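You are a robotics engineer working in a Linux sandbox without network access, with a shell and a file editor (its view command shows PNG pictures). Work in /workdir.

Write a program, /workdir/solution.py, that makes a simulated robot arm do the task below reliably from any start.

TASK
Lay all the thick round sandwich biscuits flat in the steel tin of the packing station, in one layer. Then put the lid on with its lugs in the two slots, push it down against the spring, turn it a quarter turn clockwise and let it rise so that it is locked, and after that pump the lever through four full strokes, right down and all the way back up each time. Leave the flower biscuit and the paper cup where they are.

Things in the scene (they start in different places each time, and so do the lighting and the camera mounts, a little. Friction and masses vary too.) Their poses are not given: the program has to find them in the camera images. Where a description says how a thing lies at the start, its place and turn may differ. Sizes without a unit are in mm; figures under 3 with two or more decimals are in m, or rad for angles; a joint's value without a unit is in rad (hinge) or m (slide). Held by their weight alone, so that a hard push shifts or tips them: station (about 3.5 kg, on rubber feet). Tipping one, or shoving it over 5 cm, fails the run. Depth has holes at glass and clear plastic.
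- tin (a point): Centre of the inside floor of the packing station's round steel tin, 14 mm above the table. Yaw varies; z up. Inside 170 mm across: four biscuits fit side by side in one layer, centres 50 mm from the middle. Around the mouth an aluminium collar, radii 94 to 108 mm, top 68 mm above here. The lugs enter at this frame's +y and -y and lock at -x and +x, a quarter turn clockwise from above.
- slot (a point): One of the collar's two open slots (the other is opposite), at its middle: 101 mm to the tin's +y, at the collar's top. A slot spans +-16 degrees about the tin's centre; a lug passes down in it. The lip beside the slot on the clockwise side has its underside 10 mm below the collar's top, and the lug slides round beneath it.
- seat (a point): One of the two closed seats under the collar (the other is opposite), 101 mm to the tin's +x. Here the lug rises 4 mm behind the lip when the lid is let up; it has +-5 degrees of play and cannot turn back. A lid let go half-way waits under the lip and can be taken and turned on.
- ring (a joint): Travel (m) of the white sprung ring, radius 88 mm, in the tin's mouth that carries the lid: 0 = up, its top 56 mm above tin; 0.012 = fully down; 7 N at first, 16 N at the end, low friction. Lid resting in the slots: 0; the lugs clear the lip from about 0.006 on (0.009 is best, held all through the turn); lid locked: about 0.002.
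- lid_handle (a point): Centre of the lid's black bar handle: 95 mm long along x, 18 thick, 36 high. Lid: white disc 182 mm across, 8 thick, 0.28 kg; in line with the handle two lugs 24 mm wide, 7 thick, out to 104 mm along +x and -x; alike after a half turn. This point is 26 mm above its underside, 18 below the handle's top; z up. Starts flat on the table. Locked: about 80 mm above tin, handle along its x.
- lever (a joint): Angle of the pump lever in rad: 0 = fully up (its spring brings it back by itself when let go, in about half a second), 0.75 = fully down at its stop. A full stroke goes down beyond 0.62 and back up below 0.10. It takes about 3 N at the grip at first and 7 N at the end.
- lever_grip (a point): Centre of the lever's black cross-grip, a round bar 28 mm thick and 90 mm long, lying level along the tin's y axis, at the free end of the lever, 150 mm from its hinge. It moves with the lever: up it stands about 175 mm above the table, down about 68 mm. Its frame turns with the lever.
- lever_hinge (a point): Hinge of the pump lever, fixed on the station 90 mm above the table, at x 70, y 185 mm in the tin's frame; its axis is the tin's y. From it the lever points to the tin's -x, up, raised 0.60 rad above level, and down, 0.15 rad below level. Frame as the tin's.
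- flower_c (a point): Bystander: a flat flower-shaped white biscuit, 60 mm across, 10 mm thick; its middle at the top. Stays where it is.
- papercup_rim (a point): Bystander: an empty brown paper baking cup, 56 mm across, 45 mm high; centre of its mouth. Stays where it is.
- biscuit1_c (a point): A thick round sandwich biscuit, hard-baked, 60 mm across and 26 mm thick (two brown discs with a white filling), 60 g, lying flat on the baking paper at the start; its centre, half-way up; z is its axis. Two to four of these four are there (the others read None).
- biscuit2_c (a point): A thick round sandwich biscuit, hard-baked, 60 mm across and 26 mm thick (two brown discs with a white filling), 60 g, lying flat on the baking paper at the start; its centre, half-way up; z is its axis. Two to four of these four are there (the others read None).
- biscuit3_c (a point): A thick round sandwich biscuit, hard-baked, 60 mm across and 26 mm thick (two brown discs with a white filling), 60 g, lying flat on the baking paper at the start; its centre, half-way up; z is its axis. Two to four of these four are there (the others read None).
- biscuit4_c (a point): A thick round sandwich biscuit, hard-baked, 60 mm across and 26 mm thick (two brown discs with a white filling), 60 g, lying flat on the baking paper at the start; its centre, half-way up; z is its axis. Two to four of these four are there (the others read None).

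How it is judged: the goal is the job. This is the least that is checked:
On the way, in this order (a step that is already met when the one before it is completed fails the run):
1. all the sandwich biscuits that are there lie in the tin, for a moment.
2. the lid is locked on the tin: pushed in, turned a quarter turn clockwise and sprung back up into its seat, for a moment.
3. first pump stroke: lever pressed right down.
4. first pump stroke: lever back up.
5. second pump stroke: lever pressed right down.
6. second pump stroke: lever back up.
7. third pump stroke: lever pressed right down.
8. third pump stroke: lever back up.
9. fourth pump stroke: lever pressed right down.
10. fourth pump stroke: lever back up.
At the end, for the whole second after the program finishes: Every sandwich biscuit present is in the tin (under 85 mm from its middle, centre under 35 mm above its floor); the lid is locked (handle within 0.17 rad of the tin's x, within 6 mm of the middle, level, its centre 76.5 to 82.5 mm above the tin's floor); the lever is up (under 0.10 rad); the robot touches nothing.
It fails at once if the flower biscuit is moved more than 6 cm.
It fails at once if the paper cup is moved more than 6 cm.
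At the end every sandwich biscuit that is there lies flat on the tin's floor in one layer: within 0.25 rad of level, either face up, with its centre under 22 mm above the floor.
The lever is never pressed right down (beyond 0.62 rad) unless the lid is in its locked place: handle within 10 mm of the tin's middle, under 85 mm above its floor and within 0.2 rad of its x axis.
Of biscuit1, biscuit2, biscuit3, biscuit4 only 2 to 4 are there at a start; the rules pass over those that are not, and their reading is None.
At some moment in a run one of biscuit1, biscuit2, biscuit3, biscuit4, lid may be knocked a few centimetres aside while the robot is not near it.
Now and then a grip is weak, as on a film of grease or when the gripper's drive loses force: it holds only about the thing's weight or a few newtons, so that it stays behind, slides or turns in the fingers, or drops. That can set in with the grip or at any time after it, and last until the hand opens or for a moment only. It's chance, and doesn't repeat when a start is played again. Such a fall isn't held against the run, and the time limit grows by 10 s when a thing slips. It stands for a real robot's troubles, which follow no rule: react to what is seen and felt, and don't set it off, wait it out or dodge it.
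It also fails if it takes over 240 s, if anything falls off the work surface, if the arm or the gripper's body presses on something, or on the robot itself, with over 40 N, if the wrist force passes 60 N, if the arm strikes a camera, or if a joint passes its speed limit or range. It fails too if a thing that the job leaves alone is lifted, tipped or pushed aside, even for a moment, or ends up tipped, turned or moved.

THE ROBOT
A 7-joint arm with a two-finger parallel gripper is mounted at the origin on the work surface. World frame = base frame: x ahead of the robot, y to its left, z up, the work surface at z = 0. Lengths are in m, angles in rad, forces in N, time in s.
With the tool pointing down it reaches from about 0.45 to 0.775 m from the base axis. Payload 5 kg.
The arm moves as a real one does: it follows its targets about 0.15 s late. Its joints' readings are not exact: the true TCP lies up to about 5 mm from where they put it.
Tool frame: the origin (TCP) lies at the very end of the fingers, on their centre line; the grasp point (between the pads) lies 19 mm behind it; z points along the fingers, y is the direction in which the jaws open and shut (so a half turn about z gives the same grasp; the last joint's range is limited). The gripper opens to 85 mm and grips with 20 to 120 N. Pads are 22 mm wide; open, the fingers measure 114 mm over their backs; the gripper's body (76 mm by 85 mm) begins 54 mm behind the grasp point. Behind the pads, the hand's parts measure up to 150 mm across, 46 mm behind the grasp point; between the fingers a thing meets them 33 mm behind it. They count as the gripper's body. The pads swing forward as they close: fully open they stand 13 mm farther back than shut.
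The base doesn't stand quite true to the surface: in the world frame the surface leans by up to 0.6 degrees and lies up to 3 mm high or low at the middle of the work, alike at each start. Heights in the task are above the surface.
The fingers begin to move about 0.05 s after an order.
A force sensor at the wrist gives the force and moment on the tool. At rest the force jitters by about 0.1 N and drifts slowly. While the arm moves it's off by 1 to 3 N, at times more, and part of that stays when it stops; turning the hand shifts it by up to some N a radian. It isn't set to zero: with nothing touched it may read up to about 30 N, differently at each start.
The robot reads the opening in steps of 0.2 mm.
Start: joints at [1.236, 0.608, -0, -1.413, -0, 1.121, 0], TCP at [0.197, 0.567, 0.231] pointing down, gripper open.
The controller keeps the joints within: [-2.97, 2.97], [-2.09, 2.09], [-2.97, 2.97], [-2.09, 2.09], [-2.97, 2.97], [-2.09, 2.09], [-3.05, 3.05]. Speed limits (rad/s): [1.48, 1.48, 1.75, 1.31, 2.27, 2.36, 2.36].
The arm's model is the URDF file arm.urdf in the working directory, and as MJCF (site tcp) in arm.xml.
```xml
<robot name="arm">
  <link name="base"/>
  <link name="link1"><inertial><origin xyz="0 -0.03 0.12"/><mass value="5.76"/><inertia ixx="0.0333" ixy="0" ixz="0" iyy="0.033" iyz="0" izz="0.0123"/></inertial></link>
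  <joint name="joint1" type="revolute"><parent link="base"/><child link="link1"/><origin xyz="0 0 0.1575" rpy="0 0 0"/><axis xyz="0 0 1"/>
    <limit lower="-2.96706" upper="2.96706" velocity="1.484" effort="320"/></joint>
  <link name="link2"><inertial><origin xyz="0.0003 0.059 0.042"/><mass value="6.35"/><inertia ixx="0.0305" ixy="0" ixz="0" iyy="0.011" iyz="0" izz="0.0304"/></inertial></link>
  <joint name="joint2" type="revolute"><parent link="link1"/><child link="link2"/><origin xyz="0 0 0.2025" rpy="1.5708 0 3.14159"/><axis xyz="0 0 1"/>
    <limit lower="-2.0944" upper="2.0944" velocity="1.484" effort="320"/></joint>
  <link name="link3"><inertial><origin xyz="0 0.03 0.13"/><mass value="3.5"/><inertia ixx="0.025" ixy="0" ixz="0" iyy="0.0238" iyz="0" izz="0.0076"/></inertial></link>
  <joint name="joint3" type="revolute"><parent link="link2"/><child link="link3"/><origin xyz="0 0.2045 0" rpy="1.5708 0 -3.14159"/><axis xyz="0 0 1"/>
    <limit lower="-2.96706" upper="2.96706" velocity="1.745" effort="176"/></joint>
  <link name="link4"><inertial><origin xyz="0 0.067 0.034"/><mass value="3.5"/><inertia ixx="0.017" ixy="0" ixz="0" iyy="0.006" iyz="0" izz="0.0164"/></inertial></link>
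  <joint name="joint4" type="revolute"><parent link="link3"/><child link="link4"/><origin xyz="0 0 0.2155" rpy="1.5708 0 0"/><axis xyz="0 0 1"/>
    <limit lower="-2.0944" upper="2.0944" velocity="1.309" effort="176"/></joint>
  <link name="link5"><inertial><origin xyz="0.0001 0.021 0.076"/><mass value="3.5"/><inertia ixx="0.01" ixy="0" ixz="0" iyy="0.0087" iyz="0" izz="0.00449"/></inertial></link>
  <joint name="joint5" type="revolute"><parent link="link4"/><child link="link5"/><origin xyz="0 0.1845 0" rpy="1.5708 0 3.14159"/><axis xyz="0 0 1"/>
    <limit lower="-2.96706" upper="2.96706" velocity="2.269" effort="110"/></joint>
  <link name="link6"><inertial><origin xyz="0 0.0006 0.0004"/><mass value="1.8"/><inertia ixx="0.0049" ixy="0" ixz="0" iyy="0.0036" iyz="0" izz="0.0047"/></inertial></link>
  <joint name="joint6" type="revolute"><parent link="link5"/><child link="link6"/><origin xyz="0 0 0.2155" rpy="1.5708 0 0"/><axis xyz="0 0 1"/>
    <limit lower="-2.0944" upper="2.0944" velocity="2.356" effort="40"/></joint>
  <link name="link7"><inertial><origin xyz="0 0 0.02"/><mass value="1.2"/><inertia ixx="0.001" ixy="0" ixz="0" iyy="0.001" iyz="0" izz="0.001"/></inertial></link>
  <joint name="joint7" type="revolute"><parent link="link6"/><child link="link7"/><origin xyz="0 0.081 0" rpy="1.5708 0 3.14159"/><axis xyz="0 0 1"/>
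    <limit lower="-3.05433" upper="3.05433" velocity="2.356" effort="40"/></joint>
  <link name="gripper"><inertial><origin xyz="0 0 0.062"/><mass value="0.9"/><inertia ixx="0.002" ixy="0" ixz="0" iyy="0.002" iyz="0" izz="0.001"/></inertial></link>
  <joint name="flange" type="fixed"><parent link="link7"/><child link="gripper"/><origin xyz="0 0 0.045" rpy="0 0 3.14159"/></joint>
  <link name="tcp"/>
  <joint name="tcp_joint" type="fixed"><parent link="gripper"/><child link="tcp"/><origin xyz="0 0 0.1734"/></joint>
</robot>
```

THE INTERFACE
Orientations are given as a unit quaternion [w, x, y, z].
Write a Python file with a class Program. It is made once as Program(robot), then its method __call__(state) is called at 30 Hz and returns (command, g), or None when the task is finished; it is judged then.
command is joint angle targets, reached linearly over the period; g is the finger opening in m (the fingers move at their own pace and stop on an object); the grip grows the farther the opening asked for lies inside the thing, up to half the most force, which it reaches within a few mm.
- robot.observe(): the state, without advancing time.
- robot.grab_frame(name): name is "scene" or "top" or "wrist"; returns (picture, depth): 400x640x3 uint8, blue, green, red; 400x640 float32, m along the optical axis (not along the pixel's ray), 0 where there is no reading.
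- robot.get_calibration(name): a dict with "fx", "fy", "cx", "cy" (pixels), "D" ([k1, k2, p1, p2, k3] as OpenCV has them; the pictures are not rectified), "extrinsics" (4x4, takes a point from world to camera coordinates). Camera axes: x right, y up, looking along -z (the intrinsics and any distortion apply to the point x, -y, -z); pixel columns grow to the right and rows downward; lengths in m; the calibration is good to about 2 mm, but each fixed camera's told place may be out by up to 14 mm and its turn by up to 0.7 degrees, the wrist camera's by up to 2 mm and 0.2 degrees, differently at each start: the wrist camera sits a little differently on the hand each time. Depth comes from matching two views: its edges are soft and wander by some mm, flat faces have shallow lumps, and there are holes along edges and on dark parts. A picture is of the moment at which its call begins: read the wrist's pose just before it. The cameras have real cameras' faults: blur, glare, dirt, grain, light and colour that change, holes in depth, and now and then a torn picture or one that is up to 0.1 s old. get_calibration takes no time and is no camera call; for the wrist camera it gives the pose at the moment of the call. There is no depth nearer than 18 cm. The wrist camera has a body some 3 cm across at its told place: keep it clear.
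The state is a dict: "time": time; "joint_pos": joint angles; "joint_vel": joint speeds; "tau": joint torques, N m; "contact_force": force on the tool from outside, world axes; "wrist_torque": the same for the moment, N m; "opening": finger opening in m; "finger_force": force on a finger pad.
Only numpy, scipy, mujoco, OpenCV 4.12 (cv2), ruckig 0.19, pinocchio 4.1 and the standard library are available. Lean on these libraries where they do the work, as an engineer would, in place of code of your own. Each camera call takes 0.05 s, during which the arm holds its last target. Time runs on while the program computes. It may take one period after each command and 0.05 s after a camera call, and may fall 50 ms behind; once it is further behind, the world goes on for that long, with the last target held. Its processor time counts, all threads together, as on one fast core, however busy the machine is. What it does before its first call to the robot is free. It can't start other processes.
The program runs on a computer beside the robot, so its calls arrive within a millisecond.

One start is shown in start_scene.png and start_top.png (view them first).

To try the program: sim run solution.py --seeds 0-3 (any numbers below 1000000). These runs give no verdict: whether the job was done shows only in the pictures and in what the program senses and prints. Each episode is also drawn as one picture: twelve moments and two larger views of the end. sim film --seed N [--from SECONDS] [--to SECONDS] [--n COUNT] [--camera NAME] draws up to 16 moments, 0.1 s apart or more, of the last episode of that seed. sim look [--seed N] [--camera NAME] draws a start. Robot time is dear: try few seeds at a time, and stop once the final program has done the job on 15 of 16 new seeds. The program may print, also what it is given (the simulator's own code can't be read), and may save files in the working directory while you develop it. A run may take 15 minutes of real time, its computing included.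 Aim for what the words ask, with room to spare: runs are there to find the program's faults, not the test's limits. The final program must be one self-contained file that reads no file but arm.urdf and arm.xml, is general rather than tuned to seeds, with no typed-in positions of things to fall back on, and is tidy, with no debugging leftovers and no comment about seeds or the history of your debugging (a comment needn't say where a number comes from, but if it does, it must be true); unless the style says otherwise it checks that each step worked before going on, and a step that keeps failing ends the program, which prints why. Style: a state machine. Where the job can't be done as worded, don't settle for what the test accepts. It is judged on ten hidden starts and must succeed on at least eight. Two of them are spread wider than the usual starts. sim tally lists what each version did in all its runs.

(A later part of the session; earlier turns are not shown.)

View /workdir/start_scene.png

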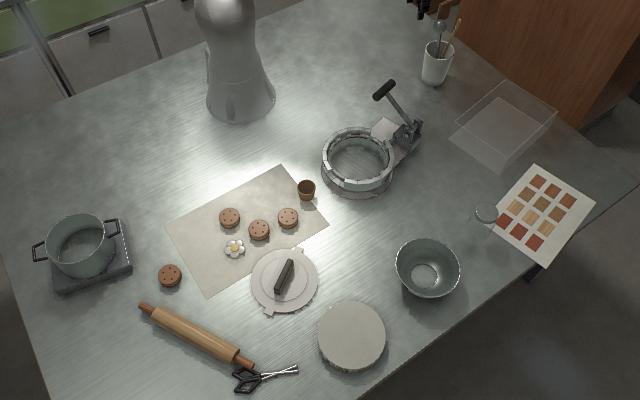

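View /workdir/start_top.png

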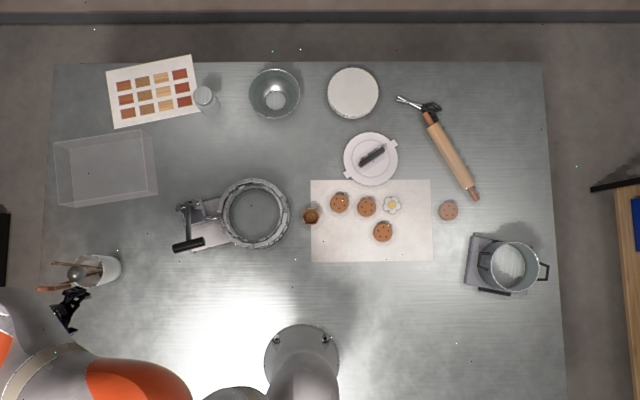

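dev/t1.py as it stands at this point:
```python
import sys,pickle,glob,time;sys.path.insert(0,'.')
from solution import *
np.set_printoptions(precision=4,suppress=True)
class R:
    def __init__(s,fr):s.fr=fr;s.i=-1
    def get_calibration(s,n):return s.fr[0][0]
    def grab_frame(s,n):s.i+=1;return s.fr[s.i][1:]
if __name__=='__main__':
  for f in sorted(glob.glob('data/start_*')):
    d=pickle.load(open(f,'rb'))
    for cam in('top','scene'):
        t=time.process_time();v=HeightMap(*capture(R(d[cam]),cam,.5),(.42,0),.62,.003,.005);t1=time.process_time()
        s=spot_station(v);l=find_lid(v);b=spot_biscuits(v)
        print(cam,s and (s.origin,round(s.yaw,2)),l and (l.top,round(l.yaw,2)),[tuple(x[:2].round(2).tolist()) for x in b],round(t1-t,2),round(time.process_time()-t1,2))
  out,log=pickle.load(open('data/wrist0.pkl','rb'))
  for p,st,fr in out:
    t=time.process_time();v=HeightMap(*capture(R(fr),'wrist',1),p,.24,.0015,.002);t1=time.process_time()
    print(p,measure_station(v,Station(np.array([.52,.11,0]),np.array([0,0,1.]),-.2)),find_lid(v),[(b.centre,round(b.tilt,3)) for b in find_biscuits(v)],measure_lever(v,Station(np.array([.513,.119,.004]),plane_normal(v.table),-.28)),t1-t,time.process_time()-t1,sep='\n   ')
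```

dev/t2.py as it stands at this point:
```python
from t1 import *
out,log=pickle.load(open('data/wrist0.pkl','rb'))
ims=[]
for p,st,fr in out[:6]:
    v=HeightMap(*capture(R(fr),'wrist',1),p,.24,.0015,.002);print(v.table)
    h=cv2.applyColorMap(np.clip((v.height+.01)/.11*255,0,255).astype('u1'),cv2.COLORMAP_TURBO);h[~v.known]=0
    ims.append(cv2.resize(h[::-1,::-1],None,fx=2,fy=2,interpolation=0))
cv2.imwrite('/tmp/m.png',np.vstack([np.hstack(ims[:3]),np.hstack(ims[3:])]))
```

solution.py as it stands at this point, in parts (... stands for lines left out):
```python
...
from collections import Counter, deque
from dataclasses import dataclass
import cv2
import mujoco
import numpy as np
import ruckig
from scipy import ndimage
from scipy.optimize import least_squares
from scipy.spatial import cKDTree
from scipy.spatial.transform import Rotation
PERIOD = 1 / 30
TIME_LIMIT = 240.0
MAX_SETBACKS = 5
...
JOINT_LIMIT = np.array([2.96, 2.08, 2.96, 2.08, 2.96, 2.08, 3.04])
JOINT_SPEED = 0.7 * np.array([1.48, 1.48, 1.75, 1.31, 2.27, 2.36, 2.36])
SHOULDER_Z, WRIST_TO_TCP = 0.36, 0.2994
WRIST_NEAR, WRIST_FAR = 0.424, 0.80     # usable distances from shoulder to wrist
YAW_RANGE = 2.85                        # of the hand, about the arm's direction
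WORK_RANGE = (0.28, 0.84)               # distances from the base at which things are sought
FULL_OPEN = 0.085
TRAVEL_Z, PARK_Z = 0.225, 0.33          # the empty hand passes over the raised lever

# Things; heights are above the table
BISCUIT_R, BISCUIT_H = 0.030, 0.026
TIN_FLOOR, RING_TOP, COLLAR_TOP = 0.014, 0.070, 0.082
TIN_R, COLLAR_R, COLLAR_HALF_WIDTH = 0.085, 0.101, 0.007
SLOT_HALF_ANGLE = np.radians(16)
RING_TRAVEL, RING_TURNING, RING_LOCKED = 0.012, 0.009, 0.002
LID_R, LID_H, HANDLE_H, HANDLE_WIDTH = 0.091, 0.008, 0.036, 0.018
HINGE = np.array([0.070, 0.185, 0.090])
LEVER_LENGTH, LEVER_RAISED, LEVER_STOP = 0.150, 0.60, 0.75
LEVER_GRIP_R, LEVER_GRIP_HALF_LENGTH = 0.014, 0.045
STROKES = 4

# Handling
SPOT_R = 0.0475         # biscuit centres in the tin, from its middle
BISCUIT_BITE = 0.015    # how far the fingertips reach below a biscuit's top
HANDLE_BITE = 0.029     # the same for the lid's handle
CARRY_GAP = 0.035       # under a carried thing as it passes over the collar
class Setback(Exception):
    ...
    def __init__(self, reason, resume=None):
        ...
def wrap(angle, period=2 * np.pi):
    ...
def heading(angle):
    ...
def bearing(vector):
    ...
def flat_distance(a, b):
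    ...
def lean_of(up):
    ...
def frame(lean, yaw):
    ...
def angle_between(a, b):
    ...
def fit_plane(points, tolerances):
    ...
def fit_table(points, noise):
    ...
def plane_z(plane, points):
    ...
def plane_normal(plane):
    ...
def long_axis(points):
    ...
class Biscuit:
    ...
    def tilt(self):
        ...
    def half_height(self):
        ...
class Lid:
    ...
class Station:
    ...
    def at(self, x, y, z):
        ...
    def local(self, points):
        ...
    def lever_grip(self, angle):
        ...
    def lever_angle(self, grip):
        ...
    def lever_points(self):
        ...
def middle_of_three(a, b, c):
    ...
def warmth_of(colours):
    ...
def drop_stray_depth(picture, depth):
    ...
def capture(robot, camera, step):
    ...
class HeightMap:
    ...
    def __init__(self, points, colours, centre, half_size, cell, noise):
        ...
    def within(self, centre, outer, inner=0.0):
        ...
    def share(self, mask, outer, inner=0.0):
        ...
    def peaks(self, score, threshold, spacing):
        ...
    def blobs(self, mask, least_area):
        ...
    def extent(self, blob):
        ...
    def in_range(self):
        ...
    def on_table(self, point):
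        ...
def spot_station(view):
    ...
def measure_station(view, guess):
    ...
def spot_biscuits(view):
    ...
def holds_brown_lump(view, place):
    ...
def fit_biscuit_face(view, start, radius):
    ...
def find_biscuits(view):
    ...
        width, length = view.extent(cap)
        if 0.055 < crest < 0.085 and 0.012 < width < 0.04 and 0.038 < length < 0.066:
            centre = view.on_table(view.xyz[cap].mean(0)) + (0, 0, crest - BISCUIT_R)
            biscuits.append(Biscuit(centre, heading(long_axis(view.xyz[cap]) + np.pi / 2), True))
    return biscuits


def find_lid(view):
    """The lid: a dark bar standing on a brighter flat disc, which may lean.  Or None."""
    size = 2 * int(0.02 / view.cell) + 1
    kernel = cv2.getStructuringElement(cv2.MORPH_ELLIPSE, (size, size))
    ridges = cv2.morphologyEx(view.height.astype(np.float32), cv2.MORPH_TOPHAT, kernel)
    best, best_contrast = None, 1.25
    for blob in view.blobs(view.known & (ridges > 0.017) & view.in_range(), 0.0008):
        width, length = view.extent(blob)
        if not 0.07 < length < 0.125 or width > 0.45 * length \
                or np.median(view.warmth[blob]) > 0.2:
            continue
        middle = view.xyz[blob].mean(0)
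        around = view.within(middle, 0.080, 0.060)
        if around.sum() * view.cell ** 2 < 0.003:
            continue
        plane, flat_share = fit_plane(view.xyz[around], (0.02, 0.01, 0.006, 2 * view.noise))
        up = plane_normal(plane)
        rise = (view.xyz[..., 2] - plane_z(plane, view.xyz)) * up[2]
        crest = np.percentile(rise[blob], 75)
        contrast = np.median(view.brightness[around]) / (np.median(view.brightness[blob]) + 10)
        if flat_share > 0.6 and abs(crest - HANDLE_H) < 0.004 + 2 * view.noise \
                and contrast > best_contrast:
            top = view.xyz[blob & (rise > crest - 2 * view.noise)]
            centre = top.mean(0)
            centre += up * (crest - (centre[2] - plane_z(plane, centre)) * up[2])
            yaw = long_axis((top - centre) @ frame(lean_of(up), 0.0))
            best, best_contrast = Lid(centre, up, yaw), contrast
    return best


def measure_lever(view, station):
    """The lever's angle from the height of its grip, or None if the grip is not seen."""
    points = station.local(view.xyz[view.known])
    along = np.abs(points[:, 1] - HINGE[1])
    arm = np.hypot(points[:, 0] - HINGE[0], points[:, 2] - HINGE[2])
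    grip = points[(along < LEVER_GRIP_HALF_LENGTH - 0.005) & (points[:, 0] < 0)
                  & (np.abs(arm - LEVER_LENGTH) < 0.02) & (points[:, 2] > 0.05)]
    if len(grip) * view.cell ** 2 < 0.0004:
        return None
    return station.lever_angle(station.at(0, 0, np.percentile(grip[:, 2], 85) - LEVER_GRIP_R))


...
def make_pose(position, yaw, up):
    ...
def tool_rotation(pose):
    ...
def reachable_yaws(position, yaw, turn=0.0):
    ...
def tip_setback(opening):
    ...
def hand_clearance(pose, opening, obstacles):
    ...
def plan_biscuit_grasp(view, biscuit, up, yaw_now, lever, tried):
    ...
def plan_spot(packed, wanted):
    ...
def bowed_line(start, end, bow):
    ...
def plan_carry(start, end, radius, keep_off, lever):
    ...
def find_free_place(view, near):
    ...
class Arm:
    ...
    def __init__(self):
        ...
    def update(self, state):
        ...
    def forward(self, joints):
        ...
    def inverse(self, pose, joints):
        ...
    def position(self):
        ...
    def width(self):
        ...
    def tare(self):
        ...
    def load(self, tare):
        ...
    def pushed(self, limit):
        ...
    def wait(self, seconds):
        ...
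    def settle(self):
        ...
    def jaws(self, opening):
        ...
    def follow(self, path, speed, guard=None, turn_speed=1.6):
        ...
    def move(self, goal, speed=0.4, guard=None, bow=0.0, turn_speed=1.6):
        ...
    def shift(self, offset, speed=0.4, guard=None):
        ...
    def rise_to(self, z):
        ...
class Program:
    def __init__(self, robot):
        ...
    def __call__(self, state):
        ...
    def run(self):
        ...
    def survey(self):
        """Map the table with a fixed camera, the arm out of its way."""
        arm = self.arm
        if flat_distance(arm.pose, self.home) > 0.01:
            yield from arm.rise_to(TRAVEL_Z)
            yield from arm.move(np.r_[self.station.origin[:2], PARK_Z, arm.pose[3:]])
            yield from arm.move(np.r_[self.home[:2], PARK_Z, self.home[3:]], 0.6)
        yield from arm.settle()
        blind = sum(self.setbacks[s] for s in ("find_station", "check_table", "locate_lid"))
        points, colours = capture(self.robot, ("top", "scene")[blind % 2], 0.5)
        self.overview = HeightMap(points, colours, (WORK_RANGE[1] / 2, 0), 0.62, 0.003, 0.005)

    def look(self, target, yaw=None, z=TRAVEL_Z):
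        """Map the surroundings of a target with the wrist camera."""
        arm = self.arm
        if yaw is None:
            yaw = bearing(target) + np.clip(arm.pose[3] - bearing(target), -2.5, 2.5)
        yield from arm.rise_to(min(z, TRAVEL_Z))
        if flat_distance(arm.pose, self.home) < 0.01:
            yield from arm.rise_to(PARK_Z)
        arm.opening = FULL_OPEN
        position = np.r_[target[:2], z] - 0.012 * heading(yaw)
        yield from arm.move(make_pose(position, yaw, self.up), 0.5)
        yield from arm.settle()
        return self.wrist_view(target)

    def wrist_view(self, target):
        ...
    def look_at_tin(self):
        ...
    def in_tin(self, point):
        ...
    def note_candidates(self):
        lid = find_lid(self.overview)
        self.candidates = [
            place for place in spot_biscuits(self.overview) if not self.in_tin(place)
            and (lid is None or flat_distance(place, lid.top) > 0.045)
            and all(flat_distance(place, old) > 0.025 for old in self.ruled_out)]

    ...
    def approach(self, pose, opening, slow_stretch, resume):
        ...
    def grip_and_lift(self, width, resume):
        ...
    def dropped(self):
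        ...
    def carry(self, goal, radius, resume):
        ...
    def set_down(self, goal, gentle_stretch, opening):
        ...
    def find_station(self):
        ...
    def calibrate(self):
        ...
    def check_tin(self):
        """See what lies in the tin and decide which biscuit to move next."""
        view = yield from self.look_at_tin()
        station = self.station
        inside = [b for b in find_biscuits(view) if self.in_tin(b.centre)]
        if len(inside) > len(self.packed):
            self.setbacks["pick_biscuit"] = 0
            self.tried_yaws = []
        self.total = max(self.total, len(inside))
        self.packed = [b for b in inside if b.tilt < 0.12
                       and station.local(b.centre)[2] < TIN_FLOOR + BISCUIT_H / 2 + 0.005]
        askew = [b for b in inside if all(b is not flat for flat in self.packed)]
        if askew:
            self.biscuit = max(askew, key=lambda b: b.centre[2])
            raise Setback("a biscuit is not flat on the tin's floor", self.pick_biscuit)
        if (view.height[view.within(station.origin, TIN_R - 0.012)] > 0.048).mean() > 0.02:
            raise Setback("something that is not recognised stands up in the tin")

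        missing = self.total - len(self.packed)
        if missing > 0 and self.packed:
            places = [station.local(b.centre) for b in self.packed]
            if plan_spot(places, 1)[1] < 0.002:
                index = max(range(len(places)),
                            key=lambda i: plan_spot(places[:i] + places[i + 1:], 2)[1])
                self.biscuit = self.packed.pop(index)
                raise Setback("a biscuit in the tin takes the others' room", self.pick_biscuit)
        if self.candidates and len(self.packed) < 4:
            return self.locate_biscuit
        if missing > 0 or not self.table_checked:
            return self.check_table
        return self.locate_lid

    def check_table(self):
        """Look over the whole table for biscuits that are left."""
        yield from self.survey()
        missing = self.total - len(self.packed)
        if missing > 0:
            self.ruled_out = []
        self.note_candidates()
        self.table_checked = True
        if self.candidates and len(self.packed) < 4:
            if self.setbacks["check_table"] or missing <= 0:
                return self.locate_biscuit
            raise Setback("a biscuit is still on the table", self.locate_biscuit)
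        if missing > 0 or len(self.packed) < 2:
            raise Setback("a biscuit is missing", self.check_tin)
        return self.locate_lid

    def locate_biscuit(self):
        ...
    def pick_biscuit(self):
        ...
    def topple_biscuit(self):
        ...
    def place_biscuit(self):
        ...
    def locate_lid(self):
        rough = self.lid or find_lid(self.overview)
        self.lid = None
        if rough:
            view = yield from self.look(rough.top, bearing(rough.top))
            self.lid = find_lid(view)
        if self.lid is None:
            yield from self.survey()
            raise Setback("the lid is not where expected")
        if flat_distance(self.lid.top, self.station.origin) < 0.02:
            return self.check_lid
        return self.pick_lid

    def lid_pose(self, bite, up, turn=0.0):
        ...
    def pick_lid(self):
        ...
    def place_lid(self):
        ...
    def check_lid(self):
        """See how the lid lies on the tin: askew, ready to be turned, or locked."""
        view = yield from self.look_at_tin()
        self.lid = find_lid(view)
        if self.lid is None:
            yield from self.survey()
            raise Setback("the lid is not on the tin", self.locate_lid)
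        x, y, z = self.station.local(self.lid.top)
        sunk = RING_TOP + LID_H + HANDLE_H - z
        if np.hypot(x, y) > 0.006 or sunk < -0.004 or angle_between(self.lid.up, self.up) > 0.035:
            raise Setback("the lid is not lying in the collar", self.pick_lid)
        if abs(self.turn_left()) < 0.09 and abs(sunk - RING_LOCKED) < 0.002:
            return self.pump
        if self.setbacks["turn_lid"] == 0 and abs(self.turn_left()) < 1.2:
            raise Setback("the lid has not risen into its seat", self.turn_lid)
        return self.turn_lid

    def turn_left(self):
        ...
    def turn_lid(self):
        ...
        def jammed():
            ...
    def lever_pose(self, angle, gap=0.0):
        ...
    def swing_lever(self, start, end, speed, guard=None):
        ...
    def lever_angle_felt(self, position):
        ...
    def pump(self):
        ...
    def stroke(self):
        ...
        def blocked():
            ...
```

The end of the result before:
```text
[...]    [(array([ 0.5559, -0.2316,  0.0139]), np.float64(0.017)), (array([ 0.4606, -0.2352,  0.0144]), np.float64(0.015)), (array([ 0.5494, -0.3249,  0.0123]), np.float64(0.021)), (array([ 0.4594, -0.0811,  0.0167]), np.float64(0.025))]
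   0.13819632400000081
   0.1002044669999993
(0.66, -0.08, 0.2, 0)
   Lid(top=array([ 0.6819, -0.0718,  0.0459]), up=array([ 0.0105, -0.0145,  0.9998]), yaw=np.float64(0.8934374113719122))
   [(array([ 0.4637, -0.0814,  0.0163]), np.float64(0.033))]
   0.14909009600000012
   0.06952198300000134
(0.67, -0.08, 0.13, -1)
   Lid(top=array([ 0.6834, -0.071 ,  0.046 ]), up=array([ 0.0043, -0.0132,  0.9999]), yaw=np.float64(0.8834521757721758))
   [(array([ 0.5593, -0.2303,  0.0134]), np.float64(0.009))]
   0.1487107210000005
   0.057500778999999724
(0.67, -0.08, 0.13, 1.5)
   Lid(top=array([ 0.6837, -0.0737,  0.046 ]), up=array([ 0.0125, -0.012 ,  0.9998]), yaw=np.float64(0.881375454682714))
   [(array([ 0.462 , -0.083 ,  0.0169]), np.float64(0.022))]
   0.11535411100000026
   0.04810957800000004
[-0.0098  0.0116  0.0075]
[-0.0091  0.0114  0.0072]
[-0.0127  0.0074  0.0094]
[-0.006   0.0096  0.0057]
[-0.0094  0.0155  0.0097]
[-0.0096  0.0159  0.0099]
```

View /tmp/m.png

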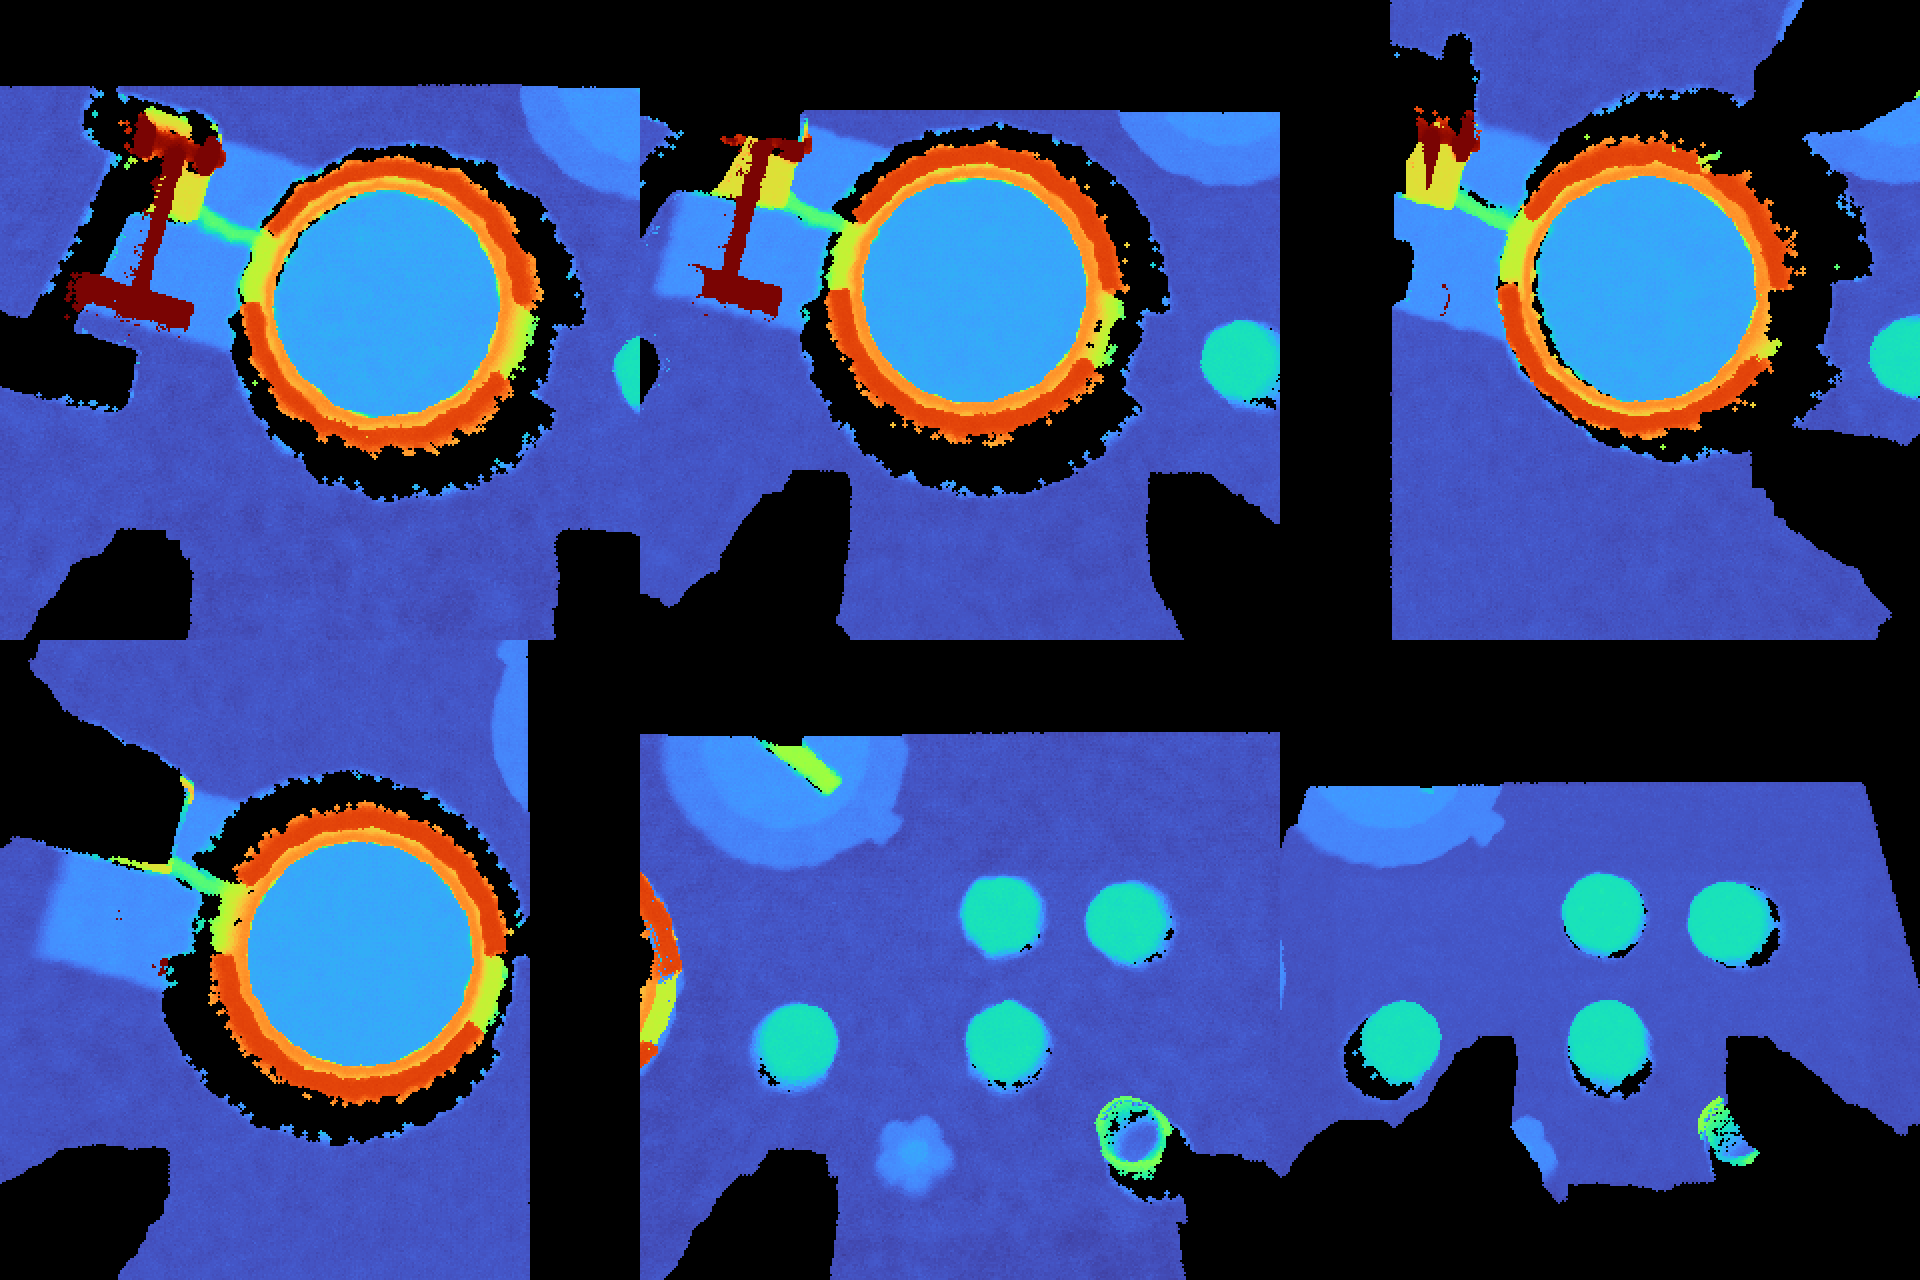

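```bash
cd /workdir; cat > dev/rep.py <<'E'
s=open('solution.py').read()
def rep(a,b):
    global s
    assert s.count(a)==1,(s.count(a),a)
    s=s.replace(a,b); open('solution.py','w').write(s)
def between(a,b,new):
    i=s.index(a);j=s.index(b,i);rep(s[i:j],new)
E
cat > dev/p2.py <<'E'
from rep import *
between('def find_lid(','def measure_lever','''def find_handles(view):
    """Bars that stand on a brighter flat, as (misfit, Lid), the most like the lid first."""
    size = 2 * int(0.02 / view.cell) + 1
    kernel = cv2.getStructuringElement(cv2.MORPH_ELLIPSE, (size, size))
    ridges = cv2.morphologyEx(view.height.astype(np.float32), cv2.MORPH_TOPHAT, kernel)
    found = []
    for blob in view.blobs(view.known & (ridges > 0.017) & view.in_range(), 0.0006):
        middle = view.xyz[blob].mean(0)
        around = view.within(middle, 0.080, 0.060)
        if not 0.06 < view.extent(blob)[1] < 0.14 or around.sum() * view.cell ** 2 < 0.003:
            continue
        plane, flat_share = fit_plane(view.xyz[around], (0.02, 0.01, 0.006, 2 * view.noise))
        up = plane_normal(plane)
        rise = (view.xyz[..., 2] - plane_z(plane, view.xyz)) * up[2]
        crest = np.percentile(rise[blob], 75)
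        top = blob & (rise > crest - 2 * view.noise)
        width, length = view.extent(top)
        shade = np.median(view.brightness[top]) / (np.median(view.brightness[around]) + 1)
        misfit = np.linalg.norm([
            (length - HANDLE_LENGTH) / 0.03, (width - HANDLE_WIDTH) / 0.02,
            (crest - HANDLE_H) / (0.004 + 2 * view.noise), (1 - flat_share) / 0.5,
            max(shade - 0.6, 0) / 0.4, max(np.median(view.warmth[top]), 0) / 0.3])
        centre = view.xyz[top].mean(0)
        centre += up * (crest - (centre[2] - plane_z(plane, centre)) * up[2])
        yaw = long_axis((view.xyz[top] - centre) @ frame(lean_of(up), 0.0))
        found.append((misfit, Lid(centre, up, yaw)))
    return sorted(found, key=lambda pair: pair[0])


def spot_lid(view):
    """Places that may hold the lid, the likeliest first."""
    return [lid.top for misfit, lid in find_handles(view) if misfit < 2]


def find_lid(view):
    """The lid in a wrist view, level or leaning, or None."""
    return next((lid for misfit, lid in find_handles(view) if misfit < 1), None)


''')
rep('LID_R, LID_H, HANDLE_H, HANDLE_WIDTH = 0.091, 0.008, 0.036, 0.018','LID_R, LID_H = 0.091, 0.008\nHANDLE_LENGTH, HANDLE_WIDTH, HANDLE_H = 0.095, 0.018, 0.036')
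rep('''        lid = find_lid(self.overview)
        self.candidates = [
            place for place in spot_biscuits(self.overview) if not self.in_tin(place)
            and (lid is None or flat_distance(place, lid.top) > 0.045)
            and all(flat_distance(place, old) > 0.025 for old in self.ruled_out)]
''','''        handle = find_lid(self.overview)
        self.candidates = [
            place for place in spot_biscuits(self.overview) if not self.in_tin(place)
            and (handle is None or flat_distance(place, handle.top) > 0.045)
            and all(flat_distance(place, old) > 0.025 for old in self.ruled_out)]
''')
between('        rough = self.lid or','        if self.lid is None:','''        places = [self.lid.top] if self.lid else spot_lid(self.overview)[:2]
        self.lid = None
        for place in places:
            view = yield from self.look(place, bearing(place))
            self.lid = find_lid(view)
            if self.lid:
                break
''')
rep('- 0.012 * heading(yaw)','- 0.018 * heading(yaw)')
E
python dev/p2.py; cat > dev/t3.py <<'E'
from t1 import *
for f in sorted(glob.glob('data/start_*')):
    d=pickle.load(open(f,'rb'))
    for cam in('top','scene'):
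        v=HeightMap(*capture(R(d[cam]),cam,.5),(.42,0),.62,.003,.005)
        print(cam,[(round(float(m),2),l.top[:2]) for m,l in find_handles(v)])
for p,st,fr in pickle.load(open('data/wrist0.pkl','rb'))[0]:
    v=HeightMap(*capture(R(fr),'wrist',1),p,.24,.0015,.002);print([(round(float(m),2),l.top[:2]) for m,l in find_handles(v)])
E
python dev/t3.py
cat > dev/suffix.py <<'E'


import pickle as _pk, time as _t, functools as _f, os as _os
np.set_printoptions(precision=4,suppress=True,linewidth=200)
_P=Program
class _Rob:
    def __init__(s,r,o): s.r=r; s.o=o
    def get_calibration(s,n):
        c=s.r.get_calibration(n); s.o.frames.append([s.o.cur,s.o.arm.state['time'],n,c,[]]); return c
    def grab_frame(s,n):
        f=s.r.grab_frame(n); s.o.frames[-1][4].append((f[0],f[1])); return f
class Program(_P):
    def __init__(s,robot):
        s.frames=[];s.log=[];s.cur='';s.ev=[]
        super().__init__(_Rob(robot,s))
    def __call__(s,st):
        c=super().__call__(st)
        s.log.append((st['time'],s.cur,s.arm.pose.copy(),s.arm.position,s.arm.wrenches[-1],st['opening'],s.arm.opening,st['finger_force']))
        if c is None or (len(s.log)%900==0):
            s.tag=getattr(s,'tag',f'{s.station.origin[0]*1000:.0f}_{s.station.origin[1]*1000:.0f}' if s.station else 'x')
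            _pk.dump((s.log,s.ev,s.frames if c is None else []),open(f'data/run_{s.tag}.pkl','wb'))
        if c is None: print('tag',s.tag,'camerr',s.camera_error,'packed',[s.station.local(b.centre)*1000//1 for b in s.packed],'lid',s.lid and s.station.local(s.lid.top),s.lid and round(s.turn_left(),3))
        return c
def _wrap(n):
    g=getattr(_P,n)
    @_f.wraps(g)
    def w(s):
        s.cur=n;t=s.arm.state['time']
        try: r=yield from g(s)
        finally:
            x=''
            if n=='check_tin':x=str([s.station.local(b.centre) for b in s.packed])+f' total {s.total} cand {len(s.candidates)}'
            if n in('check_lid','locate_lid') and s.lid:x=f'{s.station.local(s.lid.top)} tilt {angle_between(s.lid.up,s.up):.3f} left {s.turn_left():.3f}'
            if n in('calibrate','check_lid','check_tin'):x+=f' st {s.station.origin} {s.station.yaw:.3f}'
            if n=='locate_biscuit':x=str(s.biscuit)
            s.ev.append(f'{t:.1f} {n} {x}')
        return r
    setattr(Program,n,w)
for _n in 'find_station calibrate check_tin check_table locate_biscuit pick_biscuit topple_biscuit place_biscuit locate_lid pick_lid place_lid check_lid turn_lid pump stroke'.split():_wrap(_n)
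E
cat > dev/show.py <<'E'
import pickle,sys,numpy as np,cv2
log,ev,fr=pickle.load(open(f'data/run_{sys.argv[1]}.pkl','rb'))
print('\n'.join(ev))
np.set_printoptions(precision=1,suppress=True,linewidth=200)
if len(sys.argv)>2:
    for l in log[::int(sys.argv[4]) if len(sys.argv)>4 else 2]:
        if float(sys.argv[2])<=l[0]<=float(sys.argv[3]):print(f'{l[0]:.2f}',l[1],l[2][:3]*1000,f'{l[2][3]:.2f}',l[3]*1000,l[4][:3],f'{l[4][5]:.2f} w {l[5]*1000:.1f} f {l[7]:.0f}')
E
cat solution.py dev/suffix.py > dev/dbg.py; time sim run dev/dbg.py --seeds 0-0
```

```text
top [(0.36, array([ 0.695 , -0.0763]))]
scene [(1.42, array([ 0.6492, -0.4991])), (2.69, array([ 0.3024, -0.5629])), (14.56, array([0.2911, 0.5928]))]
top [(0.58, array([ 0.7026, -0.0831])), (1.73, array([0.8168, 0.0762])), (1.93, array([ 0.542, -0.568])), (15.51, array([0.3082, 0.5923])), (39.5, array([0.2412, 0.4885])), (49.3, array([0.1781, 0.2338]))]
scene [(1.24, array([ 0.592 , -0.5218])), (8.55, array([0.5059, 0.342 ])), (15.38, array([0.2925, 0.596 ]))]
top [(0.95, array([ 0.6502, -0.2318])), (3.39, array([ 0.3125, -0.5832])), (15.97, array([0.294 , 0.5769]))]
scene [(0.67, array([ 0.6525, -0.2204])), (1.62, array([0.7897, 0.0721])), (2.94, array([0.4313, 0.0916])), (8.35, array([0.4289, 0.3474])), (11.55, array([0.2879, 0.5854]))]
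top [(0.69, array([ 0.6276, -0.1369])), (3.29, array([0.2806, 0.568 ])), (39.47, array([0.2122, 0.5022])), (50.48, array([0.1594, 0.2451]))]
scene [(0.64, array([ 0.6345, -0.1349])), (1.92, array([ 0.3799, -0.2356])), (2.61, array([0.4359, 0.1473])), (7.9, array([0.5129, 0.3905])), (14.73, array([0.2768, 0.591 ])), (19.04, array([0.2234, 0.544 ]))]
top [(0.39, array([ 0.558 , -0.1243])), (12.82, array([0.2925, 0.6011]))]
scene [(1.17, array([ 0.5644, -0.1502])), (1.22, array([0.7925, 0.0767])), (1.54, array([0.4319, 0.434 ])), (9.15, array([0.4418, 0.3251])), (14.41, array([0.293 , 0.5946]))]
top [(0.73, array([ 0.6403, -0.313 ])), (3.22, array([ 0.3047, -0.577 ])), (5.29, array([0.4771, 0.3307])), (10.22, array([0.3975, 0.3086]))]
scene [(0.58, array([ 0.6576, -0.3135])), (1.42, array([ 0.2766, -0.5801])), (2.29, array([0.8074, 0.0703])), (3.68, array([ 0.3685, -0.598 ])), (8.78, array([0.4093, 0.3152])), (12.7, array([0.2419, 0.5413])), (15.49, array([0.3065, 0.5935]))]
top [(0.42, array([ 0.6456, -0.182 ])), (0.72, array([0.8106, 0.1201])), (1.56, array([0.8225, 0.0197])), (15.44, array([0.2992, 0.5903])), (39.36, array([0.2368, 0.4846]))]
scene [(8.7, array([0.4859, 0.3072])), (16.07, array([0.2687, 0.6016]))]
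top [(0.47, array([ 0.6629, -0.2296])), (2.93, array([ 0.3086, -0.581 ])), (15.37, array([0.2867, 0.5855]))]
scene [(0.46, array([ 0.6664, -0.22  ])), (1.3, array([0.4515, 0.4008])), (2.13, array([0.7937, 0.0828])), (2.7, array([ 0.3185, -0.5708])), (8.42, array([0.4777, 0.309 ])), (14.97, array([0.2861, 0.5987]))]
top [(0.38, array([ 0.6747, -0.2166])), (1.66, array([ 0.4932, -0.133 ])), (2.85, array([ 0.311 , -0.5784])), (10.11, array([0.4475, 0.2344]))]
scene [(0.55, array([ 0.6644, -0.2038])), (8.13, array([0.4489, 0.2448])), (15.09, array([0.2918, 0.5943]))]
[(4.86, array([0.4396, 0.0525]))]
[]
[]
[(3.02, array([0.5384, 0.204 ]))]
[(6.03, array([0.543 , 0.0251]))]
[]
[(0.09, array([ 0.6819, -0.0718])), (4.0, array([0.7814, 0.0941])), (5.31, array([0.6037, 0.0943]))]
[(0.09, array([ 0.6834, -0.071 ]))]
[(0.1, array([ 0.6837, -0.0737])), (4.79, array([0.5228, 0.0291]))]
seed 0: ran (46.98 s, 0.72 s of it while the program computed)
  peaks (forces smoothed over 0.04 s; joint_speed as a share of its limit): {'wrist_N': 16.28, 'joint_speed': 0.69}
  printed:
    14.6 s, pick_biscuit: the thing is caught on something
    21.4 s, pick_biscuit: the thing is caught on something
    28.9 s, pick_biscuit: the thing is caught on something
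    36.7 s, pick_biscuit: the thing is caught on something
    44.5 s, pick_biscuit: the thing is caught on something
    Stopped: pick_biscuit keeps failing (the thing is caught on something).
    tag 513_119 camerr [-0.0015  0.0004] packed [] lid None None
seed 0 drawn, picture: /workdir/pics/film_11_0.png
1 run

real	0m51.984s
user	0m0.021s
sys	0m0.008s
```

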